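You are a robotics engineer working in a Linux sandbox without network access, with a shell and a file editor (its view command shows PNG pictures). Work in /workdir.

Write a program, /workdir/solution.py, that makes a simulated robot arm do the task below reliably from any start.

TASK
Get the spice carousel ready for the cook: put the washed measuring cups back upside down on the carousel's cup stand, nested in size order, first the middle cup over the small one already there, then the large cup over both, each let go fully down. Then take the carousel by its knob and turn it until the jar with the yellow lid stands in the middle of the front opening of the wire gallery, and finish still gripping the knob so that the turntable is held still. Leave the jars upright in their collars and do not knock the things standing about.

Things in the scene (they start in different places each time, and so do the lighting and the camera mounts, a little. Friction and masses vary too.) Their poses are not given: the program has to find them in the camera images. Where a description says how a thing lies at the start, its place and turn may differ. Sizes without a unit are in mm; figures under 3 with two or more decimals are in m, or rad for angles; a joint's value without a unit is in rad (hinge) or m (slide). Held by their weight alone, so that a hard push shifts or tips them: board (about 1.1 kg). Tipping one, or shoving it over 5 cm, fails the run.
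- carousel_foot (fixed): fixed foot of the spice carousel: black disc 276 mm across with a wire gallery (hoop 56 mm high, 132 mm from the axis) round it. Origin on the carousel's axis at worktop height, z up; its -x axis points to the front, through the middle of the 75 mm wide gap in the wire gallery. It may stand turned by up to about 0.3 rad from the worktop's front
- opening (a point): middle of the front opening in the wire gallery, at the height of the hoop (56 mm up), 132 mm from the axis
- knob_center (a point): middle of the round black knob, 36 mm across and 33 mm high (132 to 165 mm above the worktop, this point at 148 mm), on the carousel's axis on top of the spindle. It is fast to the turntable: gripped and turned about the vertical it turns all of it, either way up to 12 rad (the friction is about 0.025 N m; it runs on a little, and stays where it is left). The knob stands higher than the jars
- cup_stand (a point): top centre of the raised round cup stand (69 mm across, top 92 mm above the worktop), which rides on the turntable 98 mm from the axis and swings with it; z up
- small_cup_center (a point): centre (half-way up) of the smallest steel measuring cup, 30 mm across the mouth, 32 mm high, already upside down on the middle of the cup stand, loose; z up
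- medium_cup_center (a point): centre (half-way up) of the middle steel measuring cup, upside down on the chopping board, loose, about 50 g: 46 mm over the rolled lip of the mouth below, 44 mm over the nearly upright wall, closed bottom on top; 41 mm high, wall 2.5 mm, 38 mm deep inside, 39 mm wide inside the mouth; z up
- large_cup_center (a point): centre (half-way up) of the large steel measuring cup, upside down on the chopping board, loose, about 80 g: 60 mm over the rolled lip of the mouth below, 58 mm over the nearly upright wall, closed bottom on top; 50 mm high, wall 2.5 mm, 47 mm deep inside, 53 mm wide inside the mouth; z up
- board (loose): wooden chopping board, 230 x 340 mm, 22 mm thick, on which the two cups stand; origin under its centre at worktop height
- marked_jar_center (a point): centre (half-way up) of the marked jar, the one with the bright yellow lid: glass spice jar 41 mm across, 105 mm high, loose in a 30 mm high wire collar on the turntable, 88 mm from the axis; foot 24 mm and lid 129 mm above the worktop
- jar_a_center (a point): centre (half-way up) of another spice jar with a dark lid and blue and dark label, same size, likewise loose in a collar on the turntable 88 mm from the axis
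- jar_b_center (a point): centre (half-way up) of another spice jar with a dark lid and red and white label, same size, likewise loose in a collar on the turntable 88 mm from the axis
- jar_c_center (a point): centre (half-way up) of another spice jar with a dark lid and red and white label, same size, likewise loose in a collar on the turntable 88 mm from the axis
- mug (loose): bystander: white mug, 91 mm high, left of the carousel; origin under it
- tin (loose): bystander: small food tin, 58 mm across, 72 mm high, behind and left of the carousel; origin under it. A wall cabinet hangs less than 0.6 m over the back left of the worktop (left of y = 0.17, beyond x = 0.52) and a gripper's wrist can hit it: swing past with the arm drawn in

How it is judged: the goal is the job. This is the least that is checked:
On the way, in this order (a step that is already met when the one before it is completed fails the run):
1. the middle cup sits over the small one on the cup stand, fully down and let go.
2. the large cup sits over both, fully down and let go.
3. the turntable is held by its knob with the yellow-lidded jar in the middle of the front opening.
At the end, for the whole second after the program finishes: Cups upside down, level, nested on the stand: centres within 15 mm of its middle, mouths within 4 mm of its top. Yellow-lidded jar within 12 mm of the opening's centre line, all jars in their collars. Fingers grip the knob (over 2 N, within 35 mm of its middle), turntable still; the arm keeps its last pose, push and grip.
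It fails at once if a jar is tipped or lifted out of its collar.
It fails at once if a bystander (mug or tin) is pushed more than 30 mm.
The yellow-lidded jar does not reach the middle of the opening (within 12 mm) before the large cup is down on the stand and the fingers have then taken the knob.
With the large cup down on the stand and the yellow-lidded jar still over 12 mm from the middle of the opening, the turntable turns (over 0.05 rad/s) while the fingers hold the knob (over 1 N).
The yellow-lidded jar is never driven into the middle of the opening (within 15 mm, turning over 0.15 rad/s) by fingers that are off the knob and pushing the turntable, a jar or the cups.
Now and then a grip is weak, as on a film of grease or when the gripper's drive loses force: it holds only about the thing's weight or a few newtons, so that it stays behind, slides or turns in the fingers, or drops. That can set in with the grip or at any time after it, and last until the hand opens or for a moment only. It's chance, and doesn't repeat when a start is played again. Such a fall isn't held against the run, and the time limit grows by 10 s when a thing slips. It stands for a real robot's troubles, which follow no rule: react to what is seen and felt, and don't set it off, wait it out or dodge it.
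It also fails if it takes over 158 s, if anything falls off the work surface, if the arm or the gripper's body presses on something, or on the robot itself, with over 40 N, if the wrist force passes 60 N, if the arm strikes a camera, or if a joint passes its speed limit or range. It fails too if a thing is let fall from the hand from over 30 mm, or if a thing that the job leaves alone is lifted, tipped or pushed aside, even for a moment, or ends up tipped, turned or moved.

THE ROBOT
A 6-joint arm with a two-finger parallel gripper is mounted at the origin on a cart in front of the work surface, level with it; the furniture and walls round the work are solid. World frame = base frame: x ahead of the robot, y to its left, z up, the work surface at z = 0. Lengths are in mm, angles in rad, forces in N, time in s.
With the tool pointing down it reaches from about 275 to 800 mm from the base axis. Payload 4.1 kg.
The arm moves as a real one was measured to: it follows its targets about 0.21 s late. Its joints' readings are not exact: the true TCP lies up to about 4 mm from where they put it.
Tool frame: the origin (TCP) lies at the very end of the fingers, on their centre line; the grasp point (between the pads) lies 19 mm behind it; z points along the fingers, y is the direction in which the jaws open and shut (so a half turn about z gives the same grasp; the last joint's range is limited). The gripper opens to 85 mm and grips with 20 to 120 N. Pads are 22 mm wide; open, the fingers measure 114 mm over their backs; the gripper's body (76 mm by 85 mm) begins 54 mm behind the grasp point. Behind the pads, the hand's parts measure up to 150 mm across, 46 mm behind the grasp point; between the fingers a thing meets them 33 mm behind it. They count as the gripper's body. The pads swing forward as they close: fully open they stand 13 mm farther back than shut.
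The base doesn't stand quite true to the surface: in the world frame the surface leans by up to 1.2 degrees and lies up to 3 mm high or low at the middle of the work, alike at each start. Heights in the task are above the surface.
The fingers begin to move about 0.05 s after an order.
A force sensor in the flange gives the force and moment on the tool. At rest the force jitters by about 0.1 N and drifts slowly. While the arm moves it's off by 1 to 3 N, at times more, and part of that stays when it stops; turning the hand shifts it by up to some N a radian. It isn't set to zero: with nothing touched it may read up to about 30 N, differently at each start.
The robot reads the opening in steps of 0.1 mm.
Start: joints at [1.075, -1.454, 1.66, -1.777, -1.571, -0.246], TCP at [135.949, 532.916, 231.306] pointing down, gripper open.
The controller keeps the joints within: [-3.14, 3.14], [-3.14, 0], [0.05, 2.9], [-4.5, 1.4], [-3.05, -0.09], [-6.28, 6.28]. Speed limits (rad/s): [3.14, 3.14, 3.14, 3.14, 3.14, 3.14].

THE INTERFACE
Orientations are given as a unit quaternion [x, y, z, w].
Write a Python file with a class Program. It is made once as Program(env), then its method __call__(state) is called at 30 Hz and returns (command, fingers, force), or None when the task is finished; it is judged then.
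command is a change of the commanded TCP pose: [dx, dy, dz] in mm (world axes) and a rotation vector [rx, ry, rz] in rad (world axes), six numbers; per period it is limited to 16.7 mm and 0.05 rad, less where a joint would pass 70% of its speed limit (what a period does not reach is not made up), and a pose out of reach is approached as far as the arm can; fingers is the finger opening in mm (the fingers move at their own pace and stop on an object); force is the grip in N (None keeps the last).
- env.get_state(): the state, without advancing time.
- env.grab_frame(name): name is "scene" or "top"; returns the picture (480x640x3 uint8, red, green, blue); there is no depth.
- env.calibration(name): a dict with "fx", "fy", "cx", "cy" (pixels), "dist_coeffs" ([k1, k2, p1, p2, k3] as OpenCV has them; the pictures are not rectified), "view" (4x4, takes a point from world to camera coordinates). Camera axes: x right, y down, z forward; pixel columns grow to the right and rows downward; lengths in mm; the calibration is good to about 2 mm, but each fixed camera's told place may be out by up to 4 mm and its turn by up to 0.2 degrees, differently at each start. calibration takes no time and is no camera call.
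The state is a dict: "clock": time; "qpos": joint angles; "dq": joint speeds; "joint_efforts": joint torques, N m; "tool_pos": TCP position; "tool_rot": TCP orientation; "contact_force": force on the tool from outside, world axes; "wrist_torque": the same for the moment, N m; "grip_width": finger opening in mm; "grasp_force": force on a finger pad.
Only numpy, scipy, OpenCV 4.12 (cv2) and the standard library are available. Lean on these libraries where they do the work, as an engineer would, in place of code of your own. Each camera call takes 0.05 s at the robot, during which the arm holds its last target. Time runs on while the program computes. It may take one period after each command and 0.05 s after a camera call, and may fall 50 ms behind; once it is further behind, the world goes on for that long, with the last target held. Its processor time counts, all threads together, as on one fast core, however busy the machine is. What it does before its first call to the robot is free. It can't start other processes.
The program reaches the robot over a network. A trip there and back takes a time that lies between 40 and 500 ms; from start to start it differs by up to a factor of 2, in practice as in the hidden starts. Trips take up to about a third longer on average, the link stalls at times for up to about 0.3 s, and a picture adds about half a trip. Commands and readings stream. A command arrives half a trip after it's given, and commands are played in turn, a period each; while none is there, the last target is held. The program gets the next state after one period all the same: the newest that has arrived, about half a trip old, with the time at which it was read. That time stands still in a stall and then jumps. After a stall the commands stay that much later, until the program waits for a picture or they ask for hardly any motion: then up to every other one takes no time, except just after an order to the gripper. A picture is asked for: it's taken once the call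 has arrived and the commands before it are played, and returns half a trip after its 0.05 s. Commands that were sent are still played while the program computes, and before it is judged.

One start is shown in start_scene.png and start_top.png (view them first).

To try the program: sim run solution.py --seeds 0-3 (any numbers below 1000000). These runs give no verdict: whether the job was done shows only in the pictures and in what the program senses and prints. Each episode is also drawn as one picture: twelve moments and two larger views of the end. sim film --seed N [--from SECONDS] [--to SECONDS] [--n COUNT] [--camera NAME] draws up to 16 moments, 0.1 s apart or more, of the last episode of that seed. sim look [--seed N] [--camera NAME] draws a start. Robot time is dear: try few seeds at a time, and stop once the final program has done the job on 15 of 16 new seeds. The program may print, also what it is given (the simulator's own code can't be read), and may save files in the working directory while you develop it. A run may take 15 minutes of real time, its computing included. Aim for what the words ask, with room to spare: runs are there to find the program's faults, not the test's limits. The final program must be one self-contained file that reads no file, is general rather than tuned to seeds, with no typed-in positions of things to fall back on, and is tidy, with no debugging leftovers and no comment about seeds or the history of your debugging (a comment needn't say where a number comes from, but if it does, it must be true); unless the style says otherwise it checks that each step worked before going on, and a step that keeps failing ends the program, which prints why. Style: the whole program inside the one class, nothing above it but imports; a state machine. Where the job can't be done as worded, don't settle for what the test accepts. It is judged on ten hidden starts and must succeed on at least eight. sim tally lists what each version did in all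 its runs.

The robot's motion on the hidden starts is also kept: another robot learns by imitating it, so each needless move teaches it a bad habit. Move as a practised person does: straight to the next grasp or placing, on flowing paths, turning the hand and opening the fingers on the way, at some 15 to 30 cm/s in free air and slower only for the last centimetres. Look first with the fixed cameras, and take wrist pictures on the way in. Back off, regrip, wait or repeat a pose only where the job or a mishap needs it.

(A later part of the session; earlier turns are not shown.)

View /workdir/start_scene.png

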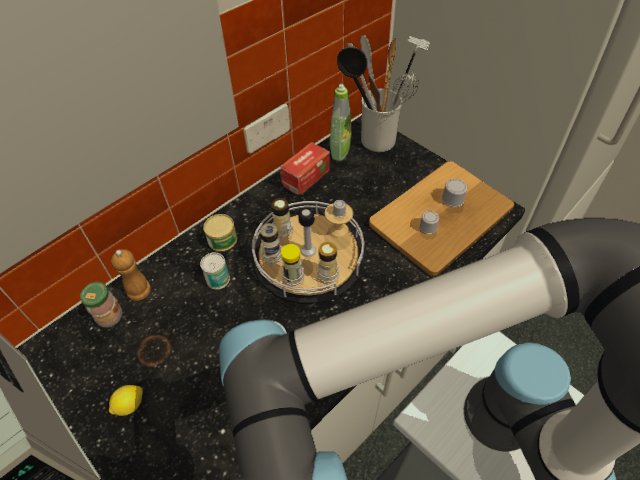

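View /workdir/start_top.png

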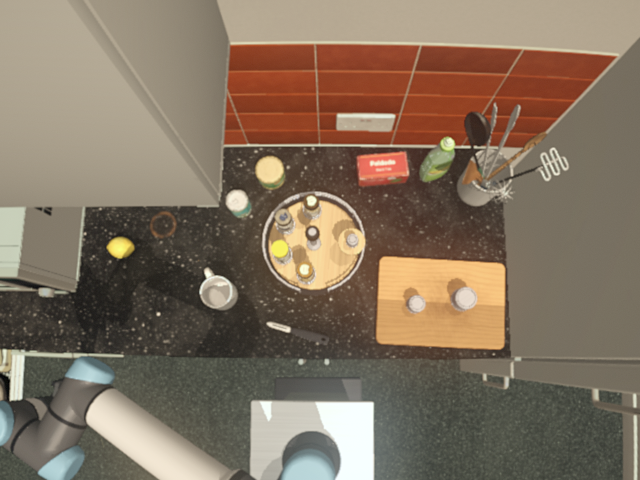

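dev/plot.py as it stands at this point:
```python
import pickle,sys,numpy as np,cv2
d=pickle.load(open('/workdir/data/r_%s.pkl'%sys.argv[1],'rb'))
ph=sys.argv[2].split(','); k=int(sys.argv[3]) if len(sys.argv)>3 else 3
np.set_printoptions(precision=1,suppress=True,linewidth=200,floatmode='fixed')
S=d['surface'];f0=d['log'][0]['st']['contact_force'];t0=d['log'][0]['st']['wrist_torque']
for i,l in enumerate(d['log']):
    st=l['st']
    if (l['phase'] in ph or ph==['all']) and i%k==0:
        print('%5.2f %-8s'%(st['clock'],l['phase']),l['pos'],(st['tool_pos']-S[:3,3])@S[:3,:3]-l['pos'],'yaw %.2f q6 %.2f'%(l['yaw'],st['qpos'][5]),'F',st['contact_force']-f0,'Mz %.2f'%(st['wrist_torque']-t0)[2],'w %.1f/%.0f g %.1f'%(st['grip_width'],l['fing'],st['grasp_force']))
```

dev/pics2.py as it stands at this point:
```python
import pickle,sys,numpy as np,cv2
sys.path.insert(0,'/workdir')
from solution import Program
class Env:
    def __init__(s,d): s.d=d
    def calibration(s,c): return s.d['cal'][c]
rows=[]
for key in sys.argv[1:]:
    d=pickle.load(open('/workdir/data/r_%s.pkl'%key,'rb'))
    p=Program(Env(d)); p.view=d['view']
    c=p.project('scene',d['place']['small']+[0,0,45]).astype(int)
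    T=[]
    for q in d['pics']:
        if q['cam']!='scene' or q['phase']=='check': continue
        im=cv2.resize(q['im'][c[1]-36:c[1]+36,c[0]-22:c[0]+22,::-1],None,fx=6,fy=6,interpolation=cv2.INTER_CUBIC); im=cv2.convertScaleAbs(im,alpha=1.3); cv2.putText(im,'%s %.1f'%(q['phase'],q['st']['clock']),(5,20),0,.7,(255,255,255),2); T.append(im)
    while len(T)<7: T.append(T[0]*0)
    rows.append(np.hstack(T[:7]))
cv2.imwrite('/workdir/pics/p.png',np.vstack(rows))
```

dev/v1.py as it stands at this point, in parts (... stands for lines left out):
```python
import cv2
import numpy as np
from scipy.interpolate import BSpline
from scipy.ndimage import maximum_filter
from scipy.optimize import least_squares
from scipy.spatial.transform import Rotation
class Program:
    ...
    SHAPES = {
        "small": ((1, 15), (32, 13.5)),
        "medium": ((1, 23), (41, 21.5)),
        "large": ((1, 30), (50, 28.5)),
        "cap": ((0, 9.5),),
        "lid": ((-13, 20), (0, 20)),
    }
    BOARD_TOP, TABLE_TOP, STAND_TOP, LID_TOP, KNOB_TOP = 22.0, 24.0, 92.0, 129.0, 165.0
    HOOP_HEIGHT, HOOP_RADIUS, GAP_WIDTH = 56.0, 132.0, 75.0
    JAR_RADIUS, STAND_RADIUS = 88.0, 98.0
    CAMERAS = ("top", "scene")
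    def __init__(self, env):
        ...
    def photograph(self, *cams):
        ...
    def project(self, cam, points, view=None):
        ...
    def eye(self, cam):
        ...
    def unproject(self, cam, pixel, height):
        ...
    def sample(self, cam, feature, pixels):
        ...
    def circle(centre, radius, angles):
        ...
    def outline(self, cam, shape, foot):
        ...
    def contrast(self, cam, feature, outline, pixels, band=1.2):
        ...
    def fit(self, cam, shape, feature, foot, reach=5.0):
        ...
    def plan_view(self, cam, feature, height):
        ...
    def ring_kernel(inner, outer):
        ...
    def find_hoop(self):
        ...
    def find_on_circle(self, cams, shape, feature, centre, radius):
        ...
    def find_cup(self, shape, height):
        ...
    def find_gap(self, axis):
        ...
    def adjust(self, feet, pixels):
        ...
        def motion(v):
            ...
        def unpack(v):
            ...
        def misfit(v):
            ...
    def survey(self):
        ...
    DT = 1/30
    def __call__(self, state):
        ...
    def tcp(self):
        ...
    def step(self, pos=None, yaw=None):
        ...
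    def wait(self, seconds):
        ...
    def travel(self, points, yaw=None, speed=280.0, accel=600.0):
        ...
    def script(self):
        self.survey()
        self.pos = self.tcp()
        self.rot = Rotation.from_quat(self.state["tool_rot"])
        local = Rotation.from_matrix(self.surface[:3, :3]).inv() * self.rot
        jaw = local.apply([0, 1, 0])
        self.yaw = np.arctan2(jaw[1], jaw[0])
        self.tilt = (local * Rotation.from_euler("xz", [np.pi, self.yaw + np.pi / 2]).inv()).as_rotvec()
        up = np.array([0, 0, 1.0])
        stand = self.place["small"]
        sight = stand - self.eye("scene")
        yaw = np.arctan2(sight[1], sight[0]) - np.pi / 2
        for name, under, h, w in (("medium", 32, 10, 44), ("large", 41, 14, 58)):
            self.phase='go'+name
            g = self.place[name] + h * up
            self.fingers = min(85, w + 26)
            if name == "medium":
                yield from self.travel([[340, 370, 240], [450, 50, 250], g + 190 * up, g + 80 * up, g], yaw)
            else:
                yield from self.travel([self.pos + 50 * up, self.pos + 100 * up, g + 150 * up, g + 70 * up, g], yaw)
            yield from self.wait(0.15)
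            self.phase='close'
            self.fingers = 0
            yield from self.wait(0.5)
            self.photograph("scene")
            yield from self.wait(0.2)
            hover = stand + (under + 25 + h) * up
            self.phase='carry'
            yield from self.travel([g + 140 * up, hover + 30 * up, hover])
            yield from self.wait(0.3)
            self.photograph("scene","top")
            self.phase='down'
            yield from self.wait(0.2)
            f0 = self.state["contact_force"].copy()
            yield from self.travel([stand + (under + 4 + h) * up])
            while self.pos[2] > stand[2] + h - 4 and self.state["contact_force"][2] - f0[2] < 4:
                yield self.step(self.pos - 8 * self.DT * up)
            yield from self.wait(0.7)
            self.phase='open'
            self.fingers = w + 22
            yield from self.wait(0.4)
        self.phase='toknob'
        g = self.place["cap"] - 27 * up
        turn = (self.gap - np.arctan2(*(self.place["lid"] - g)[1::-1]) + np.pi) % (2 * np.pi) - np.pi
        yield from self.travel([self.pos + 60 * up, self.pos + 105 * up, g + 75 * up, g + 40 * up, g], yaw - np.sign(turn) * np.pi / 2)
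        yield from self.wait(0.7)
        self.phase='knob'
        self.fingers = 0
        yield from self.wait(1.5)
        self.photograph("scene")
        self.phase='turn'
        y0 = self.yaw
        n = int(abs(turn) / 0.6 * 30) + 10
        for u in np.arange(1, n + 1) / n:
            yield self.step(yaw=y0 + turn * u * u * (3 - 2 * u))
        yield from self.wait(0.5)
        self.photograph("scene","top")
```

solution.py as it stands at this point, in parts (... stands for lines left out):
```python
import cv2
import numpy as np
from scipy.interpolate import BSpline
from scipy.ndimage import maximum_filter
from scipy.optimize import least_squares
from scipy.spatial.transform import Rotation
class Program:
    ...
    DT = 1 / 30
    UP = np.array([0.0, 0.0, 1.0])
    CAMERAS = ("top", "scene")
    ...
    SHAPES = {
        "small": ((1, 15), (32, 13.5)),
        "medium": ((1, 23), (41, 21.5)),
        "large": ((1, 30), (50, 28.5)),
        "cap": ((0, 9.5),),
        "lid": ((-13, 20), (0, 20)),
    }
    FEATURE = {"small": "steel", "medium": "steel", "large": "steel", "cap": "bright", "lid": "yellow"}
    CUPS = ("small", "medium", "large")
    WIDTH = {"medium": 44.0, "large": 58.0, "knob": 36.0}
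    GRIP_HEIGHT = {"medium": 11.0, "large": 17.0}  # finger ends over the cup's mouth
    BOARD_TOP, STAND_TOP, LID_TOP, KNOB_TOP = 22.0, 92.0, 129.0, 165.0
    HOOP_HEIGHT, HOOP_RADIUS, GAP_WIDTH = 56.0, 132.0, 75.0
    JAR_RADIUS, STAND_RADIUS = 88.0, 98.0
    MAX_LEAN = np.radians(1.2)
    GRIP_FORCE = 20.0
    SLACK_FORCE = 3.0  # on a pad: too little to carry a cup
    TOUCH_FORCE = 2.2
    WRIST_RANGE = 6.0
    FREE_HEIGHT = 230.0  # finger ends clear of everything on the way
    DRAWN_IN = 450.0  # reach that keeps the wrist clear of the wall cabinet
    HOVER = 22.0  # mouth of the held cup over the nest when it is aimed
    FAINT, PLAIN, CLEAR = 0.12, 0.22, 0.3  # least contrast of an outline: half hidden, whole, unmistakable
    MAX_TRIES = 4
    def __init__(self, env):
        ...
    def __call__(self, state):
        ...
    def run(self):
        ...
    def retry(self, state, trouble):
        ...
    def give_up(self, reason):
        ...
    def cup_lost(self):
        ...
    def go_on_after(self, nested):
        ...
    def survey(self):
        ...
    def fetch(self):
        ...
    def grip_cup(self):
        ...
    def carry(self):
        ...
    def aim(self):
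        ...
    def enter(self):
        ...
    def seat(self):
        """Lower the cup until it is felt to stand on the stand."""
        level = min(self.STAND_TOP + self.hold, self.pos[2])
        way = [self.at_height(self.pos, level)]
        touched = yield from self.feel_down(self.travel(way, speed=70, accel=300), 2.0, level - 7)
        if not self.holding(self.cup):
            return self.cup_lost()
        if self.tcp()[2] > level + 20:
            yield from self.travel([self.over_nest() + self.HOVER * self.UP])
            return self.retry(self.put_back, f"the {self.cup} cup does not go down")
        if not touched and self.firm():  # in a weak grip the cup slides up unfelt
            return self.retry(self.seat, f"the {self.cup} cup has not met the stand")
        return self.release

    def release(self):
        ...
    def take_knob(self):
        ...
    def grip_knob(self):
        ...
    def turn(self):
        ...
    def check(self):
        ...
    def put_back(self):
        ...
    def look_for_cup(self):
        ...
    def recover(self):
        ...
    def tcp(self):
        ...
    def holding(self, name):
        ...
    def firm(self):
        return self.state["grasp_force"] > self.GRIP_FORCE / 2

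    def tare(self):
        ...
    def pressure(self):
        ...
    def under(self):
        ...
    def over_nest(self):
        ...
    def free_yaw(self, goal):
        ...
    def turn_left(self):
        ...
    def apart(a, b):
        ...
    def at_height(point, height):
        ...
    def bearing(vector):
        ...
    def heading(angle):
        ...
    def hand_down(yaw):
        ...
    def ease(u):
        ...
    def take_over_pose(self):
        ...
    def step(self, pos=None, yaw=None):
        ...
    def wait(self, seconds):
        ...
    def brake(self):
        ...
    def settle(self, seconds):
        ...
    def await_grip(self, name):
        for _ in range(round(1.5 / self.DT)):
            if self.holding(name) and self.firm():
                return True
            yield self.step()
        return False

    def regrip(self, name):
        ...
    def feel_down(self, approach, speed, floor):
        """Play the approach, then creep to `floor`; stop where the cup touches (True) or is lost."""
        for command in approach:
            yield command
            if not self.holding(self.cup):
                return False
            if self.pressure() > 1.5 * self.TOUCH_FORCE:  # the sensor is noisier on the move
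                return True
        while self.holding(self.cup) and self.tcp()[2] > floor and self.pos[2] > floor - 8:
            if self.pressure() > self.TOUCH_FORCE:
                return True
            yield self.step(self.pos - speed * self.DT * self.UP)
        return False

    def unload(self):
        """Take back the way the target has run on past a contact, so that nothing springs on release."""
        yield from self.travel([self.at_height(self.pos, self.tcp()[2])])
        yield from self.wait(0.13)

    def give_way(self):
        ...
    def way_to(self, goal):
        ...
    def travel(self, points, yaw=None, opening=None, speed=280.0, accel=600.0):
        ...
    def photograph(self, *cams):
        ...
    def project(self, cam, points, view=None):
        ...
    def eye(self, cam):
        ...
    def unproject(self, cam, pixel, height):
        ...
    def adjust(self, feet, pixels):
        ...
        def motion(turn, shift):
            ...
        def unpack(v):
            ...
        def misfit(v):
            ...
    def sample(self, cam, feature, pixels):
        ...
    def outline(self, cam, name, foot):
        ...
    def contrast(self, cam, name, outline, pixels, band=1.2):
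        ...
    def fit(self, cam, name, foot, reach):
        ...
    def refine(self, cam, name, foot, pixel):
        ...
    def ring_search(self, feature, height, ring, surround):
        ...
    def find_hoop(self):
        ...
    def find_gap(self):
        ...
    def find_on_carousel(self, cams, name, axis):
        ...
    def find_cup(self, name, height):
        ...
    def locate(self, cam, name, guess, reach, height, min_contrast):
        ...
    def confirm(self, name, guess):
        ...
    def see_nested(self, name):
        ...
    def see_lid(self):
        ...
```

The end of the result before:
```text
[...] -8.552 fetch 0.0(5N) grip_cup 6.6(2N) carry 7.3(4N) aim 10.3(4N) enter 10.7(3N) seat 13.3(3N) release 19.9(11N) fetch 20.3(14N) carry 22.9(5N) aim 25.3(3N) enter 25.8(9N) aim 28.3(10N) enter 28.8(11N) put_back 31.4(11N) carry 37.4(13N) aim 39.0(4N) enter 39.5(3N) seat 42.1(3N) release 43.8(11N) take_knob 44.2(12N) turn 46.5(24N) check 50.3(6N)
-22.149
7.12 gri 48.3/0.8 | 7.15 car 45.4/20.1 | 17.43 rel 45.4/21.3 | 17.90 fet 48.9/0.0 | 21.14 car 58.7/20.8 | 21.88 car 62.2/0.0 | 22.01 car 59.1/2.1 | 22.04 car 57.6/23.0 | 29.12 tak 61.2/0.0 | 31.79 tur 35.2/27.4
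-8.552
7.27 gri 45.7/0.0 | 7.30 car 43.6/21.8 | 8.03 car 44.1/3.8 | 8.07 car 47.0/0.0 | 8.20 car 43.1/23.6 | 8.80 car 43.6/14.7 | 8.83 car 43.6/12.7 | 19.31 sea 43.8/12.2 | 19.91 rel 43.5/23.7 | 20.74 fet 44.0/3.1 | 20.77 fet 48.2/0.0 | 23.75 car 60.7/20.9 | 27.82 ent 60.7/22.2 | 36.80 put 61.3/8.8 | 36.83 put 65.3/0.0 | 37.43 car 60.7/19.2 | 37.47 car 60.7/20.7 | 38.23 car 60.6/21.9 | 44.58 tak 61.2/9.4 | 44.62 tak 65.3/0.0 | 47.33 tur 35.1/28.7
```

```bash
cd /workdir/dev; python3 plot.py -8.552 enter,seat,release 6 | awk '$1<20.5' | cut -c1-125; python3 pics2.py -8.552 -22.149
```

View /workdir/pics/p.png

```text
10.73 enter    [536.6 -99.8 157.0] [-0.9 -9.8 12.6] yaw -2.42 q6 0.38 F [-2.8  0.4 -0.7] Mz 0.04 w 43.6/0 g 12.2
11.74 enter    [ 536.1 -100.2  147.6] [0.5 0.5 9.5] yaw -2.42 q6 0.40 F [-2.8 -0.5 -0.1] Mz 0.04 w 43.6/0 g 12.2
11.94 enter    [ 536.1 -100.2  143.7] [ 0.5  0.5 13.4] yaw -2.42 q6 0.40 F [-2.6 -0.6 -0.2] Mz 0.04 w 43.6/0 g 12.2
12.14 enter    [ 536.1 -100.2  142.5] [ 0.5  0.5 14.6] yaw -2.42 q6 0.40 F [-2.6 -0.4 -0.3] Mz 0.04 w 43.6/0 g 12.2
12.34 enter    [ 536.1 -100.2  141.3] [ 0.3  0.2 12.5] yaw -2.42 q6 0.40 F [-2.3 -0.5  0.1] Mz 0.04 w 43.6/0 g 12.2
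12.54 enter    [ 536.1 -100.2  140.1] [-0.0  0.1  6.5] yaw -2.42 q6 0.40 F [-2.7 -0.4 -0.8] Mz 0.02 w 43.6/0 g 12.2
12.74 enter    [ 536.1 -100.2  138.9] [-0.0  0.0  4.8] yaw -2.42 q6 0.40 F [-2.6 -0.2 -0.2] Mz 0.04 w 43.6/0 g 12.2
12.94 enter    [ 536.1 -100.2  137.7] [-0.0  0.0  4.5] yaw -2.42 q6 0.40 F [-2.9 -0.5 -0.1] Mz 0.03 w 43.6/0 g 12.2
13.14 enter    [ 536.1 -100.2  136.5] [-0.0  0.0  4.4] yaw -2.42 q6 0.40 F [-2.6 -0.3 -0.2] Mz 0.03 w 43.6/0 g 12.2
13.34 seat     [ 536.1 -100.2  135.1] [-0.0  0.0  4.6] yaw -2.42 q6 0.40 F [-2.7 -0.4 -0.4] Mz 0.02 w 43.6/0 g 12.2
13.54 seat     [ 536.1 -100.2  126.1] [-0.0  0.0 12.5] yaw -2.42 q6 0.40 F [-3.2 -0.2 -0.3] Mz 0.02 w 43.6/0 g 12.2
13.74 seat     [ 536.1 -100.2  115.5] [-0.0  0.0 21.9] yaw -2.42 q6 0.40 F [-2.6 -0.4 -0.8] Mz 0.05 w 43.6/0 g 12.2
13.94 seat     [ 536.1 -100.2  113.9] [-0.0  0.0 22.2] yaw -2.42 q6 0.40 F [-2.2 -0.2 -0.6] Mz 0.02 w 43.6/0 g 12.2
14.14 seat     [ 536.1 -100.2  113.5] [ 0.0 -0.0 18.7] yaw -2.42 q6 0.40 F [-2.0  0.0  0.4] Mz 0.03 w 43.6/0 g 12.2
14.34 seat     [ 536.1 -100.2  113.1] [-0.0  0.0  9.3] yaw -2.42 q6 0.40 F [-2.3  0.3 -1.4] Mz 0.05 w 43.6/0 g 12.2
14.54 seat     [ 536.1 -100.2  112.7] [-0.1  0.0  3.1] yaw -2.42 q6 0.40 F [-3.2 -0.2  0.7] Mz 0.04 w 43.6/0 g 12.4
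14.74 seat     [ 536.1 -100.2  112.3] [ 0.0 -0.0  1.9] yaw -2.42 q6 0.40 F [-2.8 -0.2  1.5] Mz 0.04 w 43.6/0 g 12.2
14.94 seat     [ 536.1 -100.2  111.9] [ 0.0 -0.0  1.6] yaw -2.42 q6 0.40 F [-2.9 -0.4  1.2] Mz 0.04 w 43.7/0 g 12.2
15.14 seat     [ 536.1 -100.2  111.5] [ 0.0 -0.0  1.6] yaw -2.42 q6 0.40 F [-2.9 -0.1  1.5] Mz 0.03 w 43.7/0 g 12.2
15.34 seat     [ 536.1 -100.2  111.1] [ 0.0 -0.1  1.6] yaw -2.42 q6 0.40 F [-3.0 -0.1  1.5] Mz 0.03 w 43.7/0 g 12.2
15.54 seat     [ 536.1 -100.2  110.7] [ 0.0 -0.0  1.6] yaw -2.42 q6 0.40 F [-3.2 -0.1  1.6] Mz 0.02 w 43.7/0 g 12.2
15.74 seat     [ 536.1 -100.2  110.3] [ 0.0 -0.1  1.6] yaw -2.42 q6 0.40 F [-3.0 -0.1  1.7] Mz 0.01 w 43.7/0 g 12.2
15.94 seat     [ 536.1 -100.2  109.9] [ 0.0 -0.1  1.6] yaw -2.42 q6 0.40 F [-3.0  0.1  1.8] Mz 0.01 w 43.7/0 g 12.2
16.14 seat     [ 536.1 -100.2  109.5] [ 0.0 -0.1  1.6] yaw -2.42 q6 0.40 F [-3.2 -0.0  1.9] Mz 0.03 w 43.7/0 g 12.2
16.34 seat     [ 536.1 -100.2  109.1] [ 0.0 -0.1  1.6] yaw -2.42 q6 0.40 F [-3.0 -0.4  1.8] Mz 0.02 w 43.7/0 g 12.2
16.54 seat     [ 536.1 -100.2  108.7] [ 0.0 -0.1  1.6] yaw -2.42 q6 0.40 F [-3.0 -0.5  1.6] Mz 0.04 w 43.7/0 g 12.2
16.74 seat     [ 536.1 -100.2  108.3] [ 0.0 -0.0  1.6] yaw -2.42 q6 0.40 F [-2.9 -0.5  1.7] Mz 0.02 w 43.7/0 g 12.2
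16.94 seat     [ 536.1 -100.2  107.9] [ 0.0 -0.1  1.6] yaw -2.42 q6 0.40 F [-3.0 -0.4  1.7] Mz 0.03 w 43.7/0 g 12.2
17.14 seat     [ 536.1 -100.2  107.5] [ 0.0 -0.0  1.6] yaw -2.42 q6 0.40 F [-2.9 -0.3  1.3] Mz 0.03 w 43.7/0 g 12.2
17.34 seat     [ 536.1 -100.2  107.1] [ 0.0 -0.1  1.6] yaw -2.42 q6 0.40 F [-3.1 -0.3  1.4] Mz 0.04 w 43.7/0 g 12.2
17.54 seat     [ 536.1 -100.2  106.7] [ 0.0 -0.1  1.6] yaw -2.42 q6 0.40 F [-2.9 -0.4  1.2] Mz 0.05 w 43.7/0 g 12.2
17.74 seat     [ 536.1 -100.2  106.3] [ 0.0 -0.1  1.6] yaw -2.42 q6 0.40 F [-2.9 -0.8  1.2] Mz 0.04 w 43.7/0 g 12.2
17.94 seat     [ 536.1 -100.2  105.9] [ 0.0 -0.1  1.6] yaw -2.42 q6 0.40 F [-3.1 -0.5  1.3] Mz 0.04 w 43.7/0 g 12.2
18.14 seat     [ 536.1 -100.2  105.6] [ 0.0 -0.1  1.5] yaw -2.42 q6 0.40 F [-3.0 -0.4  1.4] Mz 0.03 w 43.7/0 g 12.2
18.34 seat     [ 536.1 -100.2  105.2] [ 0.0 -0.1  1.5] yaw -2.42 q6 0.40 F [-2.6 -0.3  1.4] Mz 0.03 w 43.7/0 g 12.2
18.54 seat     [ 536.1 -100.2  104.8] [ 0.0 -0.1  1.5] yaw -2.42 q6 0.40 F [-3.1 -0.3  1.5] Mz 0.03 w 43.7/0 g 12.2
18.74 seat     [ 536.1 -100.2  104.4] [ 0.0 -0.1  1.5] yaw -2.42 q6 0.40 F [-2.8 -0.0  1.6] Mz 0.03 w 43.7/0 g 12.2
18.94 seat     [ 536.1 -100.2  104.0] [ 0.0 -0.1  1.6] yaw -2.42 q6 0.40 F [-2.9 -0.0  1.4] Mz 0.02 w 43.7/0 g 12.2
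19.14 seat     [ 536.1 -100.2  103.6] [ 0.0 -0.1  1.6] yaw -2.42 q6 0.40 F [-3.1 -0.3  1.4] Mz 0.03 w 43.7/0 g 12.2
19.34 seat     [ 536.1 -100.2  103.2] [ 0.0 -0.1  1.6] yaw -2.42 q6 0.40 F [-2.9 -0.3  1.4] Mz 0.02 w 43.8/0 g 12.2
19.54 seat     [ 536.1 -100.2  102.8] [ 0.0 -0.1  1.6] yaw -2.42 q6 0.40 F [-2.9  0.1  1.3] Mz 0.02 w 43.8/0 g 12.2
19.74 seat     [ 536.1 -100.2  102.4] [ 0.0 -0.1  1.6] yaw -2.42 q6 0.40 F [-3.3 -0.2  1.3] Mz 0.03 w 43.8/0 g 12.2
19.94 release  [ 536.1 -100.2  102.9] [ 0.1 -0.1  0.8] yaw -2.42 q6 0.40 F [-2.9  0.2  3.1] Mz 0.03 w 43.5/0 g 23.7
20.14 release  [ 536.1 -100.2  103.7] [ 0.3 -0.2 -0.1] yaw -2.42 q6 0.40 F [-2.8  0.1  6.9] Mz 0.05 w 43.6/0 g 24.2
```

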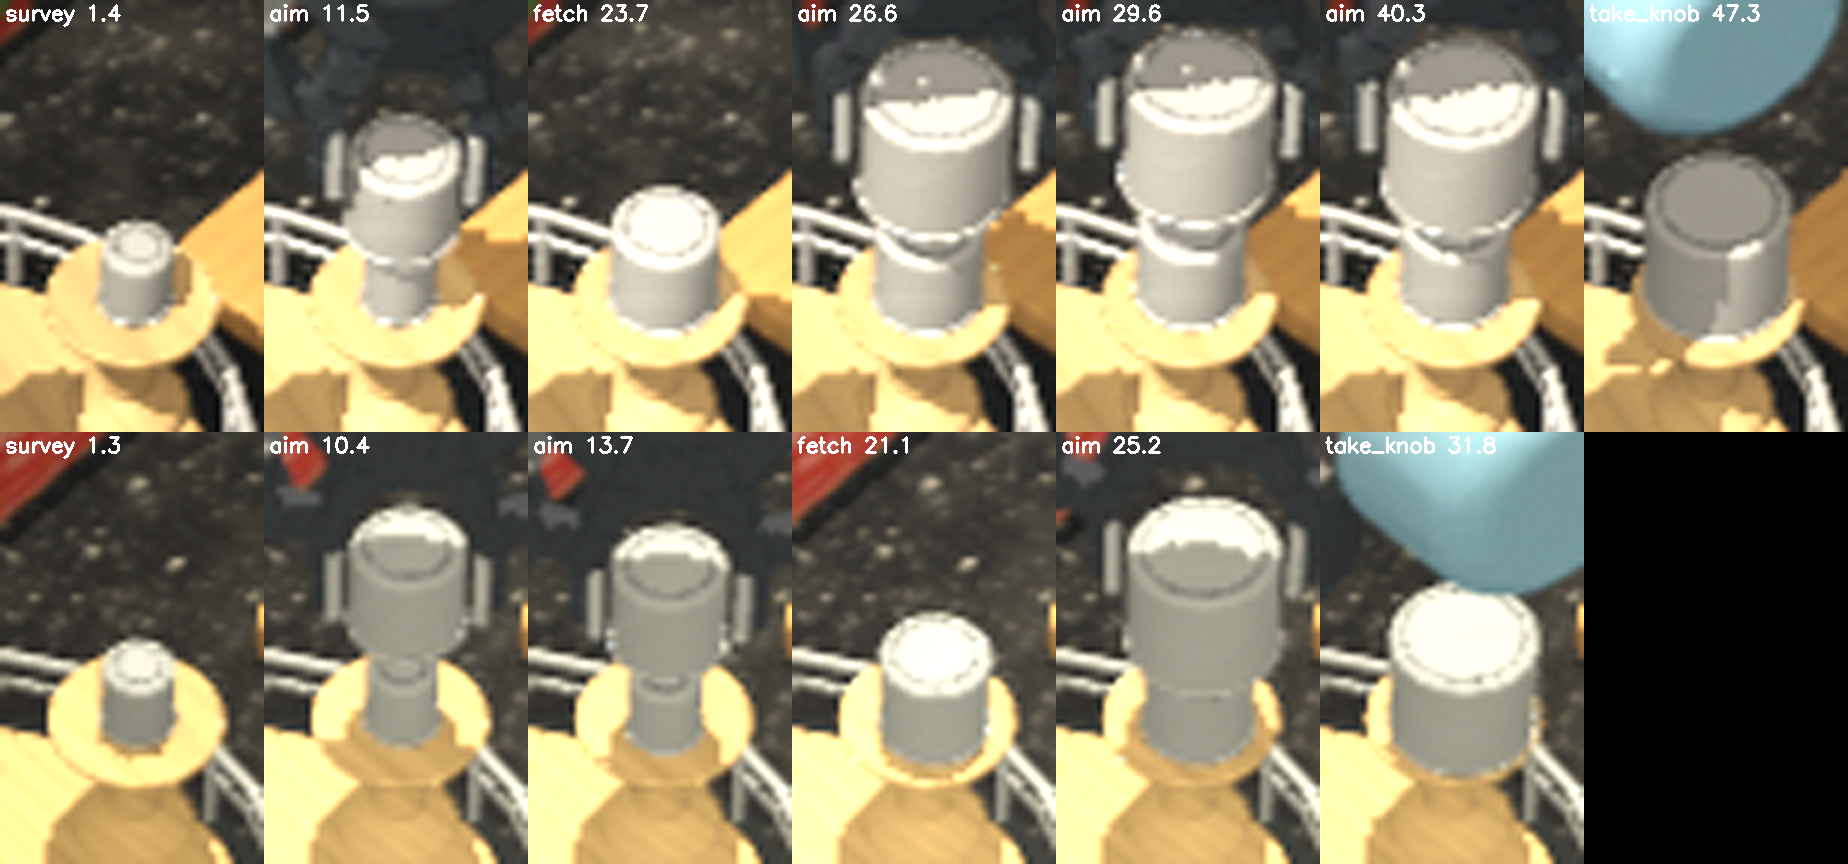

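```bash
cd /workdir; python3 - <<'E'
s=open('solution.py').read()
def rep(a,b):
    global s
    assert s.count(a)==1,(s.count(a),a)
    s=s.replace(a,b)
rep('''        while self.holding(self.cup) and self.tcp()[2] > floor and self.pos[2] > floor - 8:
            if self.pressure() > self.TOUCH_FORCE:
                return True
''','''        steady = 0.0  # a weak grip passes on little force, which shows only in the average
        while self.holding(self.cup) and self.tcp()[2] > floor and self.pos[2] > floor - 8:
            if self.tcp()[2] - self.pos[2] < 6:
                steady += 0.2 * (self.pressure() - steady)
            if self.pressure() > self.TOUCH_FORCE or steady > self.TOUCH_FORCE / 2:
                return True
''')
rep('''        if not touched and self.firm():  # in a weak grip the cup slides up unfelt
            return self.retry(self.seat, f"the {self.cup} cup has not met the stand")
''','')
rep('''        level = min(self.STAND_TOP + self.hold, self.pos[2])
''','''        level = self.STAND_TOP + self.hold
''')
rep("touched = yield from self.feel_down(self.travel(way, speed=70, accel=300), 2.0, level - 7)","yield from self.feel_down(self.travel(way, speed=70, accel=300), 2.0, level - 6)")
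rep('"""Lower the cup until it is felt to stand on the stand."""','"""Lower the cup until it is felt to stand on the stand, or the hand is well past that height."""')
rep("self.at_height(self.pos, self.tcp()[2])","self.at_height(self.pos, min(self.tcp()[2], self.pos[2] + 3))")
rep("> self.GRIP_FORCE / 2","> 0.75 * self.GRIP_FORCE")
rep('''                return True
            yield self.step()
        return False''','''                return True
            yield self.step(self.give_way() if name == "knob" else None)
        return False''')
open('solution.py','w').write(s)
E
sed -n 1,480p solution.py; awk 'length>125' solution.py
```

```text
import cv2
import numpy as np
from scipy.interpolate import BSpline
from scipy.ndimage import maximum_filter
from scipy.optimize import least_squares
from scipy.spatial.transform import Rotation


class Program:
    """Nests two measuring cups on the spice carousel, then turns the yellow-lidded jar to the front.

    Each state is a generator that yields one command a period and returns the next state.
    Places are in mm in the worktop's frame (z up from its surface), which the survey finds.

    The cups are held with the jaws square to the scene camera's line of sight. Along that line
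    the cup keeps its place between the pads, so errors of cameras and arm cancel between picking
    and placing; across it the camera measures them well. The knob is taken with the jaws along
    the line of sight, so that they feel out the one error the camera cannot see.
    """

    DT = 1 / 30
    UP = np.array([0.0, 0.0, 1.0])
    CAMERAS = ("top", "scene")

    # Round things as (height over the foot, radius) of their lowest and highest circles.
    SHAPES = {
        "small": ((1, 15), (32, 13.5)),
        "medium": ((1, 23), (41, 21.5)),
        "large": ((1, 30), (50, 28.5)),
        "cap": ((0, 9.5),),
        "lid": ((-13, 20), (0, 20)),
    }
    FEATURE = {"small": "steel", "medium": "steel", "large": "steel", "cap": "bright", "lid": "yellow"}
    CUPS = ("small", "medium", "large")
    WIDTH = {"medium": 44.0, "large": 58.0, "knob": 36.0}
    GRIP_HEIGHT = {"medium": 11.0, "large": 17.0}  # finger ends over the cup's mouth
    BOARD_TOP, STAND_TOP, LID_TOP, KNOB_TOP = 22.0, 92.0, 129.0, 165.0
    HOOP_HEIGHT, HOOP_RADIUS, GAP_WIDTH = 56.0, 132.0, 75.0
    JAR_RADIUS, STAND_RADIUS = 88.0, 98.0
    MAX_LEAN = np.radians(1.2)

    GRIP_FORCE = 20.0
    SLACK_FORCE = 3.0  # on a pad: too little to carry a cup
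    TOUCH_FORCE = 2.2
    WRIST_RANGE = 6.0
    FREE_HEIGHT = 230.0  # finger ends clear of everything on the way
    DRAWN_IN = 450.0  # reach that keeps the wrist clear of the wall cabinet
    HOVER = 22.0  # mouth of the held cup over the nest when it is aimed
    FAINT, PLAIN, CLEAR = 0.12, 0.22, 0.3  # least contrast of an outline: half hidden, whole, unmistakable
    MAX_TRIES = 4

    def __init__(self, env):
        cv2.setNumThreads(1)
        self.env = env
        self.lens, self.view, self.maps = {}, {}, {}
        for cam in self.CAMERAS:
            c = env.calibration(cam)
            matrix = np.array([[c["fx"], 0, c["cx"]], [0, c["fy"], c["cy"]], [0, 0, 1.0]])
            self.lens[cam] = (matrix, np.asarray(c["dist_coeffs"], float))
            self.view[cam] = np.asarray(c["view"], float)
        self.surface = np.eye(4)  # worktop frame to world
        self.place = {}  # foot of each thing
        self.cup = "medium"  # the cup to be put back next, None when both are
        self.bias = np.zeros(3)  # where the cameras see the hand, less where it is sent
        self.fingers = 85.0
        self.tries = {}
        self.phase = "survey"
        self.commands = self.run()

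    def __call__(self, state):
        self.state = state
        return next(self.commands, None)

    def run(self):
        state = self.survey
        while state is not None:
            self.phase = state.__name__
            state = yield from state()

    def retry(self, state, trouble):
        """Go on with `state` after a trouble, or end the program if the trouble keeps coming."""
        self.tries[trouble] = self.tries.get(trouble, 0) + 1
        if self.tries[trouble] >= self.MAX_TRIES:
            return self.give_up(f"{trouble}, {self.MAX_TRIES} times")
        print(f"{self.state['clock']:.1f} s: {trouble}.")
        return state

    def give_up(self, reason):
        print(f"Giving up: {reason}.")
        return None

    def cup_lost(self):
        return self.retry(self.look_for_cup, f"the {self.cup} cup slipped out")

    def go_on_after(self, nested):
        self.cup = (self.CUPS + (None,))[self.CUPS.index(nested) + 1]
        return self.fetch if self.cup else self.take_knob

    # ------------------------------------------------------------------ states

    def survey(self):
        """Find everything with both cameras while the arm is out of their way."""
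        self.take_over_pose()
        self.photograph(*self.CAMERAS)
        axis = self.find_hoop()
        feet = {
            "cap": axis + self.KNOB_TOP * self.UP,
            "lid": self.find_on_carousel(self.CAMERAS, "lid", axis),
            "small": self.find_on_carousel(self.CAMERAS, "small", axis),
            "medium": self.find_cup("medium", self.BOARD_TOP),
            "large": self.find_cup("large", self.BOARD_TOP),
        }
        pixels = {cam: [] for cam in self.CAMERAS}
        for name, foot in feet.items():
            for cam in self.CAMERAS:
                pixel, contrast = self.fit(cam, name, foot, 6)
                if contrast < self.FAINT:
                    yield self.step()
                    return self.retry(self.survey, f"the {cam} camera does not show the {name} outline")
                pixels[cam].append(self.refine(cam, name, foot, pixel) if name in self.CUPS else pixel)
        self.place = dict(zip(feet, self.adjust(np.array(list(feet.values())), pixels)))
        self.axis = self.place["cap"] * [1, 1, 0]
        self.gap = self.find_gap()
        sight = self.place["small"] - self.eye("scene")
        self.cup_yaw = self.bearing(sight) - np.pi / 2
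        self.across, self.along = self.heading(self.cup_yaw), self.heading(self.bearing(sight))
        self.take_over_pose()
        self.lookout = self.pos, self.yaw
        return self.fetch

    def fetch(self):
        """Go to the cup and close on it, checking meanwhile that the one before it is in place."""
        goal = self.place[self.cup] + self.GRIP_HEIGHT[self.cup] * self.UP - self.bias
        goal[2] = max(goal[2], self.BOARD_TOP + 4)
        self.grasp_yaw = self.free_yaw(goal)
        if self.grasp_yaw is None:
            return self.give_up(f"there is no room for the hand beside the {self.cup} cup")
        if self.apart(self.pos, goal) < 80:
            way = [self.at_height(goal, self.pos[2]), goal + 45 * self.UP, goal]
        else:
            way = self.way_to(goal) + [goal + 150 * self.UP, goal + 75 * self.UP, goal]
        yield from self.travel(way, self.grasp_yaw, opening=self.WIDTH[self.cup] + 26)
        yield from self.settle(0.25)
        self.fingers = 0.0
        yield from self.wait(0.1)
        if self.cup == "large":
            self.photograph("scene")
            if not self.see_nested("medium"):
                return self.retry(self.recover, "the medium cup is not on the stand")
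        return self.grip_cup

    def grip_cup(self):
        if (yield from self.await_grip(self.cup)):
            self.hold = self.tcp()[2] - self.place[self.cup][2]  # finger ends over the cup's mouth
            self.offset = self.bias  # from the hand's axis to the middle of the mouth
            self.catch_side = None
            return self.carry
        if not self.holding(self.cup):
            return self.retry(self.recover, f"the {self.cup} cup is not between the fingers")
        yield from self.regrip(self.cup)
        return self.retry(self.grip_cup, f"the grip on the {self.cup} cup is weak")

    def carry(self):
        """Bring the cup over the nest in one arc; stop if the grip goes slack."""
        hover = self.over_nest() + self.HOVER * self.UP
        rise = self.at_height(self.pos, max(self.pos[2], self.BOARD_TOP + self.hold + 135))
        slack = 0
        for command in self.travel([rise, hover + 30 * self.UP, hover + 12 * self.UP, hover], self.cup_yaw):
            yield command
            slack = slack + 1 if self.state["grasp_force"] < self.SLACK_FORCE else 0
            if slack == 3:
                yield from self.brake()
                yield from self.settle(0.7)
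                if not self.holding(self.cup):
                    return self.cup_lost()
                return self.retry(self.carry if self.firm() else self.put_back, f"the grip on the {self.cup} cup went slack")
        return self.aim

    def aim(self):
        """Measure where the held cup hangs, and after a catch also where the nest is now."""
        yield from self.settle(0.45)
        self.photograph("scene")
        if not self.holding(self.cup):
            return self.cup_lost()
        mouth = self.pos - self.hold * self.UP
        seen = self.locate("scene", self.cup, mouth + self.bias - 8 * self.UP, 9, mouth[2], self.FAINT)
        if seen is None:
            return self.retry(self.put_back, f"the {self.cup} cup is not seen in the hand")
        self.bias = ((seen - mouth) @ self.across) * self.across
        # Along the line of sight a shift and a change of height look alike: a small one is
        # shared between them, and a large one towards the camera is the cup having slid down.
        shift, sight = (seen - mouth) @ self.along, seen - self.eye("scene")
        sag = shift * sight[2] / (sight @ self.along)
        if sag > 4:
            self.hold, self.offset = self.hold + sag, self.bias
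        else:
            self.offset = self.bias + (shift - np.clip(shift / 2, -1.2, 1.2)) * self.along
        if self.catch_side is not None:
            self.offset = self.offset - 2 * self.catch_side
            nest = self.locate("scene", self.under(), self.place[self.under()], 7, self.STAND_TOP, self.FAINT)
            if nest is not None:
                self.place[self.under()] = nest
        return self.enter

    def enter(self):
        """Feel the mouth down over the top of the nest."""
        self.tare()
        top = self.over_nest()
        way = [self.at_height(top, self.pos[2] - 2), top + 6 * self.UP, top - 2 * self.UP]
        caught = yield from self.feel_down(self.travel(way, accel=400), 6.0, top[2] - 6)
        if not self.holding(self.cup):
            return self.cup_lost()
        if not caught:
            return self.seat
        then = self.aim if self.catch_side is None else self.put_back
        self.catch_side = self.heading(self.bearing(self.state["wrist_torque"] - self.rest_torque) + np.pi / 2)
        yield from self.travel([top + self.HOVER * self.UP])
        return self.retry(then, f"the {self.cup} cup caught on the nest")

    def seat(self):
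        """Lower the cup until it is felt to stand on the stand, or the hand is well past that height."""
        level = self.STAND_TOP + self.hold
        way = [self.at_height(self.pos, level)]
        yield from self.feel_down(self.travel(way, speed=70, accel=300), 2.0, level - 6)
        if not self.holding(self.cup):
            return self.cup_lost()
        if self.tcp()[2] > level + 20:
            yield from self.travel([self.over_nest() + self.HOVER * self.UP])
            return self.retry(self.put_back, f"the {self.cup} cup does not go down")
        return self.release

    def release(self):
        yield from self.unload()
        self.fingers = self.WIDTH[self.cup] + 20
        yield from self.wait(0.17)
        return self.go_on_after(self.cup)

    def take_knob(self):
        """Close on the knob, checking meanwhile that the large cup is in place."""
        goal = self.place["cap"] - 27 * self.UP - self.bias
        yaw = self.cup_yaw - np.copysign(np.pi / 2, self.turn_left())
        way = self.way_to(goal) + [goal + 75 * self.UP, goal + 42 * self.UP, goal]
        yield from self.travel(way, yaw, opening=self.WIDTH["knob"] + 28)
        yield from self.settle(0.25)
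        self.fingers = 0.0
        yield from self.wait(0.15)
        self.photograph("scene")
        if not self.see_nested("large"):
            return self.retry(self.recover, "the large cup is not on the stand")
        self.see_lid()
        return self.grip_knob

    def grip_knob(self):
        if (yield from self.await_grip("knob")):
            return self.turn
        yield from self.regrip("knob")
        return self.retry(self.grip_knob, "no firm hold on the knob")

    def turn(self):
        """Turn the jar to the opening; the hand gives way to the spindle as it goes."""
        start, angle = self.yaw, self.turn_left()
        if abs(self.state["qpos"][5] - angle) > self.WRIST_RANGE:
            self.fingers = self.WIDTH["knob"] + 28
            yield from self.wait(0.3)
            yield from self.travel([self.pos], start - np.copysign(np.pi, angle))
            yield from self.regrip("knob")
            return self.grip_knob
        count = int(np.ceil(max(1.5 * abs(angle) / 1.1, 2 * np.sqrt(abs(angle))) / self.DT))
        for u in np.arange(1, count + 1) / count:
            yield self.step(self.give_way(), start + angle * self.ease(u))
        return self.check

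    def check(self):
        for _ in range(9):
            yield self.step(self.give_way())
        self.photograph("scene")
        if not self.see_lid():
            return self.retry(self.check, "the yellow lid is not seen")
        miss = abs(self.turn_left()) * self.JAR_RADIUS
        if miss > 12 or not (self.holding("knob") and self.firm()):
            yield from self.regrip("knob")
            return self.retry(self.grip_knob, "the knob slipped")
        if miss > 4:
            return self.retry(self.turn, "the jar is off the middle")
        print(f"Done: cups nested, jar {miss:.1f} mm from the middle of the opening, knob held.")
        return None

    # ------------------------------------------------------------------ states for mishaps

    def put_back(self):
        """Stand a cup that sits badly in the hand where it came from, so that it is level again."""
        goal = self.place[self.cup] + self.hold * self.UP - self.bias
        yield from self.travel([self.at_height(goal, self.pos[2]), goal + 35 * self.UP], self.grasp_yaw)
        yield from self.settle(0.7)
        self.tare()
        yield from self.feel_down(self.travel([goal + 4 * self.UP], speed=30), 3.0, goal[2] - 7)
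        if not self.holding(self.cup):
            return self.cup_lost()
        yield from self.unload()
        yield from self.regrip(self.cup)
        return self.grip_cup

    def look_for_cup(self):
        """A cup that slipped out has mostly stayed near where it stood, or has dropped onto the nest."""
        foot = self.place[self.cup]
        over_nest = self.apart(self.pos, self.place[self.under()]) < 100
        self.fingers = self.WIDTH[self.cup] + 26
        yield from self.travel([self.at_height(self.pos, max(self.pos[2], 190 if over_nest else 115))])
        yield from self.wait(0.2)
        for cam in ("scene", "top"):
            self.photograph(cam)
            if cam == "scene" and self.see_nested(self.cup):
                return self.go_on_after(self.cup)
            seen = self.locate(cam, self.cup, foot, 20, foot[2], self.CLEAR)
            if seen is not None:
                self.place[self.cup] = seen
                return self.fetch
        return self.recover

    def recover(self):
        """Draw the arm out of the cameras' way and see what is left to do."""
        self.fingers = max(self.fingers, min(85.0, self.state["grip_width"] + 24))
        yield from self.wait(0.3)
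        pos, yaw = self.lookout
        yield from self.travel(self.way_to(pos) + [pos], yaw)
        yield from self.settle(0.3)
        self.photograph(*self.CAMERAS)
        self.see_lid()
        nests = {name: self.confirm(name, self.find_on_carousel(self.CAMERAS, name, self.axis)) for name in self.CUPS}
        outer = max(nests, key=lambda name: nests[name][1])
        self.place[outer], contrast = nests[outer]
        if contrast < self.FAINT:
            return self.give_up("the cups on the stand are not standing nested")
        for name in self.CUPS[self.CUPS.index(outer) + 1:]:
            found = [self.confirm(name, self.find_cup(name, height)) for height in (self.BOARD_TOP, 0.0)]
            self.place[name], contrast = max(found, key=lambda f: f[1])
            if contrast < self.PLAIN:
                return self.give_up(f"the {name} cup is not found standing on the board or the worktop")
        return self.go_on_after(outer)

    # ------------------------------------------------------------------ what the robot knows

    def tcp(self):
        return (self.state["tool_pos"] - self.surface[:3, 3]) @ self.surface[:3, :3]

    def holding(self, name):
        return abs(self.state["grip_width"] - self.WIDTH[name]) < 5

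    def firm(self):
        return self.state["grasp_force"] > 0.75 * self.GRIP_FORCE

    def tare(self):
        self.rest_force, self.rest_torque = np.array(self.state["contact_force"]), np.array(self.state["wrist_torque"])

    def pressure(self):
        return self.state["contact_force"][2] - self.rest_force[2]

    def under(self):
        return self.CUPS[self.CUPS.index(self.cup) - 1]

    def over_nest(self):
        """The hand's place that puts the held cup's mouth level with the nest's top and centred on it."""
        return self.place[self.under()] + (self.SHAPES[self.under()][-1][0] + self.hold) * self.UP - self.offset

    def free_yaw(self, goal):
        """The jaws' bearing nearest the usual one that keeps the hand off the carousel and the other cup."""
        finger = self.WIDTH[self.cup] / 2 + 24
        # How far out a part of the hand is, and the centre and radius that it must keep out of.
        limits = [(finger, self.axis, self.HOOP_RADIUS + 16), (65, self.place[self.under()], 54), (0, self.place[self.under()], 82)]
        if self.cup == "medium":
            limits.append((finger, self.place["large"], 45))
        for yaw in self.cup_yaw + np.pi / 8 * np.array([0, 1, -1, 2, -2, 3, -3, 4]):
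            if all(self.apart(goal + side * out * self.heading(yaw), centre) > radius
                   for out, centre, radius in limits for side in (-1, 1)):
                return yaw
        return None

    def turn_left(self):
        """The shortest turn that brings the yellow lid to the opening."""
        return (self.gap - self.bearing(self.place["lid"] - self.axis) + np.pi) % (2 * np.pi) - np.pi

    @staticmethod
    def apart(a, b):
        return np.linalg.norm((a - b)[:2])

    @staticmethod
    def at_height(point, height):
        return np.append(point[:2], height)

    @staticmethod
    def bearing(vector):
        return np.arctan2(vector[1], vector[0])

    @staticmethod
    def heading(angle):
        return np.stack([np.cos(angle), np.sin(angle), 0 * angle], -1)

    # ------------------------------------------------------------------ motion

    @staticmethod
    def hand_down(yaw):
        """The tool pointing down with its jaws opening along the bearing `yaw`."""
        return Rotation.from_euler("xz", [np.pi, yaw + np.pi / 2])

    @staticmethod
    def ease(u):
        return u * u * (3 - 2 * u)

    def take_over_pose(self):
        """Start commanding from the pose at which the arm rests."""
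        self.pos, self.velocity = self.tcp(), np.zeros(3)
        self.rot = Rotation.from_matrix(self.surface[:3, :3].T) * Rotation.from_quat(self.state["tool_rot"])
        self.yaw = self.bearing(self.rot.apply([0, 1, 0]))
        self.tilt = (self.rot * self.hand_down(self.yaw).inv()).as_rotvec()

    def step(self, pos=None, yaw=None):
        """The command that takes the target to `pos` and `yaw`; any tilt from the start fades out."""
        pos = self.pos if pos is None else np.asarray(pos)
        self.yaw = self.yaw if yaw is None else yaw
        self.tilt = 0.9 * self.tilt
        rot = Rotation.from_rotvec(self.tilt) * self.hand_down(self.yaw)
        change = np.array([pos - self.pos, (rot * self.rot.inv()).as_rotvec()])
        self.pos, self.rot, self.velocity = pos, rot, change[0] / self.DT
        return (change @ self.surface[:3, :3].T).ravel(), self.fingers, self.GRIP_FORCE

    def wait(self, seconds):
        for _ in range(round(seconds / self.DT)):
            yield self.step()

    def brake(self):
        velocity = self.velocity
        for share in np.linspace(0.9, 0, 7):
            yield self.step(self.pos + share * velocity * self.DT)

    def settle(self, seconds):
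        """Let the arm, which runs late, come up to its target."""
        yield from self.wait(seconds)
        for _ in range(30):
            if np.linalg.norm(self.tcp() - self.pos) < 20:
                break
            yield self.step()

    def await_grip(self, name):
        for _ in range(round(1.5 / self.DT)):
            if self.holding(name) and self.firm():
                return True
            yield self.step(self.give_way() if name == "knob" else None)
        return False

    def regrip(self, name):
        self.fingers = self.WIDTH[name] + 20
        yield from self.wait(0.5)
        self.fingers = 0.0
        yield from self.wait(0.7)

    def feel_down(self, approach, speed, floor):
        """Play the approach, then creep to `floor`; stop where the cup touches (True) or is lost."""
        for command in approach:
            yield command
            if not self.holding(self.cup):
                return False
            if self.pressure() > 1.5 * self.TOUCH_FORCE:  # the sensor is noisier on the move
                return True
        steady = 0.0  # a weak grip passes on little force, which shows only in the average
        while self.holding(self.cup) and self.tcp()[2] > floor and self.pos[2] > floor - 8:
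            if self.tcp()[2] - self.pos[2] < 6:
                steady += 0.2 * (self.pressure() - steady)
            if self.pressure() > self.TOUCH_FORCE or steady > self.TOUCH_FORCE / 2:
                return True
            yield self.step(self.pos - speed * self.DT * self.UP)
        return False

    def unload(self):
        """Take back the way the target has run on past a contact, so that nothing springs on release."""
        yield from self.travel([self.at_height(self.pos, min(self.tcp()[2], self.pos[2] + 3))])
        yield from self.wait(0.13)

    def give_way(self):
        """The target moved towards where the thing in the hand has pulled the arm."""
        return self.pos + 0.15 * (self.tcp() - self.pos)
        limits = [(finger, self.axis, self.HOOP_RADIUS + 16), (65, self.place[self.under()], 54), (0, self.place[self.under()], 82)]
```

```bash
cd /workdir; python3 - <<'E'
s=open('solution.py').read()
def rep(a,b):
    global s
    assert s.count(a)==1,(s.count(a),a)
    s=s.replace(a,b)
rep('''        finger = self.WIDTH[self.cup] / 2 + 24
''','''        finger, nest = self.WIDTH[self.cup] / 2 + 24, self.place[self.under()]
''')
rep("(65, self.place[self.under()], 54), (0, self.place[self.under()], 82)]","(65, nest, 54), (0, nest, 82)]")
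rep('''                return self.retry(self.carry if self.firm() else self.put_back, f"the grip on the {self.cup} cup went slack")
''','''                then = self.carry if self.firm() else self.put_back
                return self.retry(then, f"the grip on the {self.cup} cup went slack")
''')
rep('''            yield self.step(self.give_way(), start + angle * self.ease(u))
''','''            yield self.step(self.give_way(), start + angle * self.ease(u))
            if self.state["grasp_force"] < self.SLACK_FORCE:
                yield from self.brake()
                break
''')
rep("on a pad: too little to carry a cup","on a pad: too little to carry a cup or turn the knob")
rep("self.pos, self.velocity = self.tcp(), np.zeros(3)","self.pos = self.tcp()")
rep('''        self.yaw = self.yaw if yaw is None else yaw
        self.tilt = 0.9 * self.tilt
        rot = Rotation.from_rotvec(self.tilt) * self.hand_down(self.yaw)
''','''        yaw = self.yaw if yaw is None else yaw
        self.tilt = 0.9 * self.tilt
        rot = Rotation.from_rotvec(self.tilt) * self.hand_down(yaw)
''')
rep('''        self.pos, self.rot, self.velocity = pos, rot, change[0] / self.DT
''','''        self.last_step = pos - self.pos, yaw - self.yaw
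        self.pos, self.yaw, self.rot = pos, yaw, rot
''')
rep('''        velocity = self.velocity
''','''        move, turn = self.last_step
''')
rep("self.pos + share * velocity * self.DT)","self.pos + share * move, self.yaw + share * turn)")
rep('''    def grip_cup(self):
''','''    def grip_cup(self):
        """Wait for a firm hold on the cup and note how it sits in the hand."""
''')
rep('''    def check(self):
''','''    def check(self):
        """See that the jar is in the middle and feel that the knob is held."""
''')
rep("    WRIST_RANGE = 6.0\n","    WRIST_RANGE = 6.0  # of the last joint, either way\n")
open('solution.py','w').write(s)
E
sim run solution.py --seeds 100-107
```

```text
seed 100: ran (32.55 s, 0.72 s of it while the program computed)
  peaks (forces smoothed over 0.04 s; joint_speed as a share of its limit): {'wrist_N': 15.49, 'joint_speed': 0.54}
  printed:
    Done: cups nested, jar 0.2 mm from the middle of the opening, knob held.
seed 101: ran (44.79 s, 0.66 s of it while the program computed)
  peaks (forces smoothed over 0.04 s; joint_speed as a share of its limit): {'wrist_N': 20.27, 'joint_speed': 0.54}
  printed:
    17.4 s: the large cup slipped out.
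    Done: cups nested, jar 0.2 mm from the middle of the opening, knob held.
seed 102: ran (31.19 s, 0.99 s of it while the program computed)
  peaks (forces smoothed over 0.04 s; joint_speed as a share of its limit): {'wrist_N': 11.12, 'joint_speed': 0.53}
  printed:
    Done: cups nested, jar 0.2 mm from the middle of the opening, knob held.
seed 103: ran (32.13 s, 0.49 s of it while the program computed)
  peaks (forces smoothed over 0.04 s; joint_speed as a share of its limit): {'wrist_N': 36.63, 'joint_speed': 0.22}
  printed:
    12.0 s: the medium cup caught on the nest.
    15.0 s: the medium cup caught on the nest.
    27.3 s: the medium cup caught on the nest.
    Giving up: the medium cup caught on the nest, 4 times.
seed 104: ran (31.12 s, 0.2 s of it while the program computed)
  peaks (forces smoothed over 0.04 s; joint_speed as a share of its limit): {'wrist_N': 36.11, 'joint_speed': 0.35}
  printed:
    Done: cups nested, jar 2.0 mm from the middle of the opening, knob held.
seed 105: ran (32.34 s, 0.38 s of it while the program computed)
  peaks (forces smoothed over 0.04 s; joint_speed as a share of its limit): {'wrist_N': 18.04, 'joint_speed': 0.53}
  printed:
    Done: cups nested, jar 0.3 mm from the middle of the opening, knob held.
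seed 106: ran (32.61 s, 0.23 s of it while the program computed)
  peaks (forces smoothed over 0.04 s; joint_speed as a share of its limit): {'wrist_N': 15.48, 'joint_speed': 0.53}
  printed:
    16.9 s: the large cup slipped out.
    Done: cups nested, jar 0.5 mm from the middle of the opening, knob held.
seed 107: ran (29.63 s, 0.16 s of it while the program computed)
  peaks (forces smoothed over 0.04 s; joint_speed as a share of its limit): {'wrist_N': 16.58, 'joint_speed': 0.52}
  printed:
    Done: cups nested, jar 0.2 mm from the middle of the opening, knob held.
seed 100 drawn, picture: /workdir/pics/film_42_100.png
seed 101 drawn, picture: /workdir/pics/film_42_101.png
seed 102 drawn, picture: /workdir/pics/film_42_102.png
seed 103 drawn, picture: /workdir/pics/film_42_103.png
seed 104 drawn, picture: /workdir/pics/film_42_104.png
seed 105 drawn, picture: /workdir/pics/film_42_105.png
seed 106 drawn, picture: /workdir/pics/film_42_106.png
seed 107 drawn, picture: /workdir/pics/film_42_107.png
8 run
```

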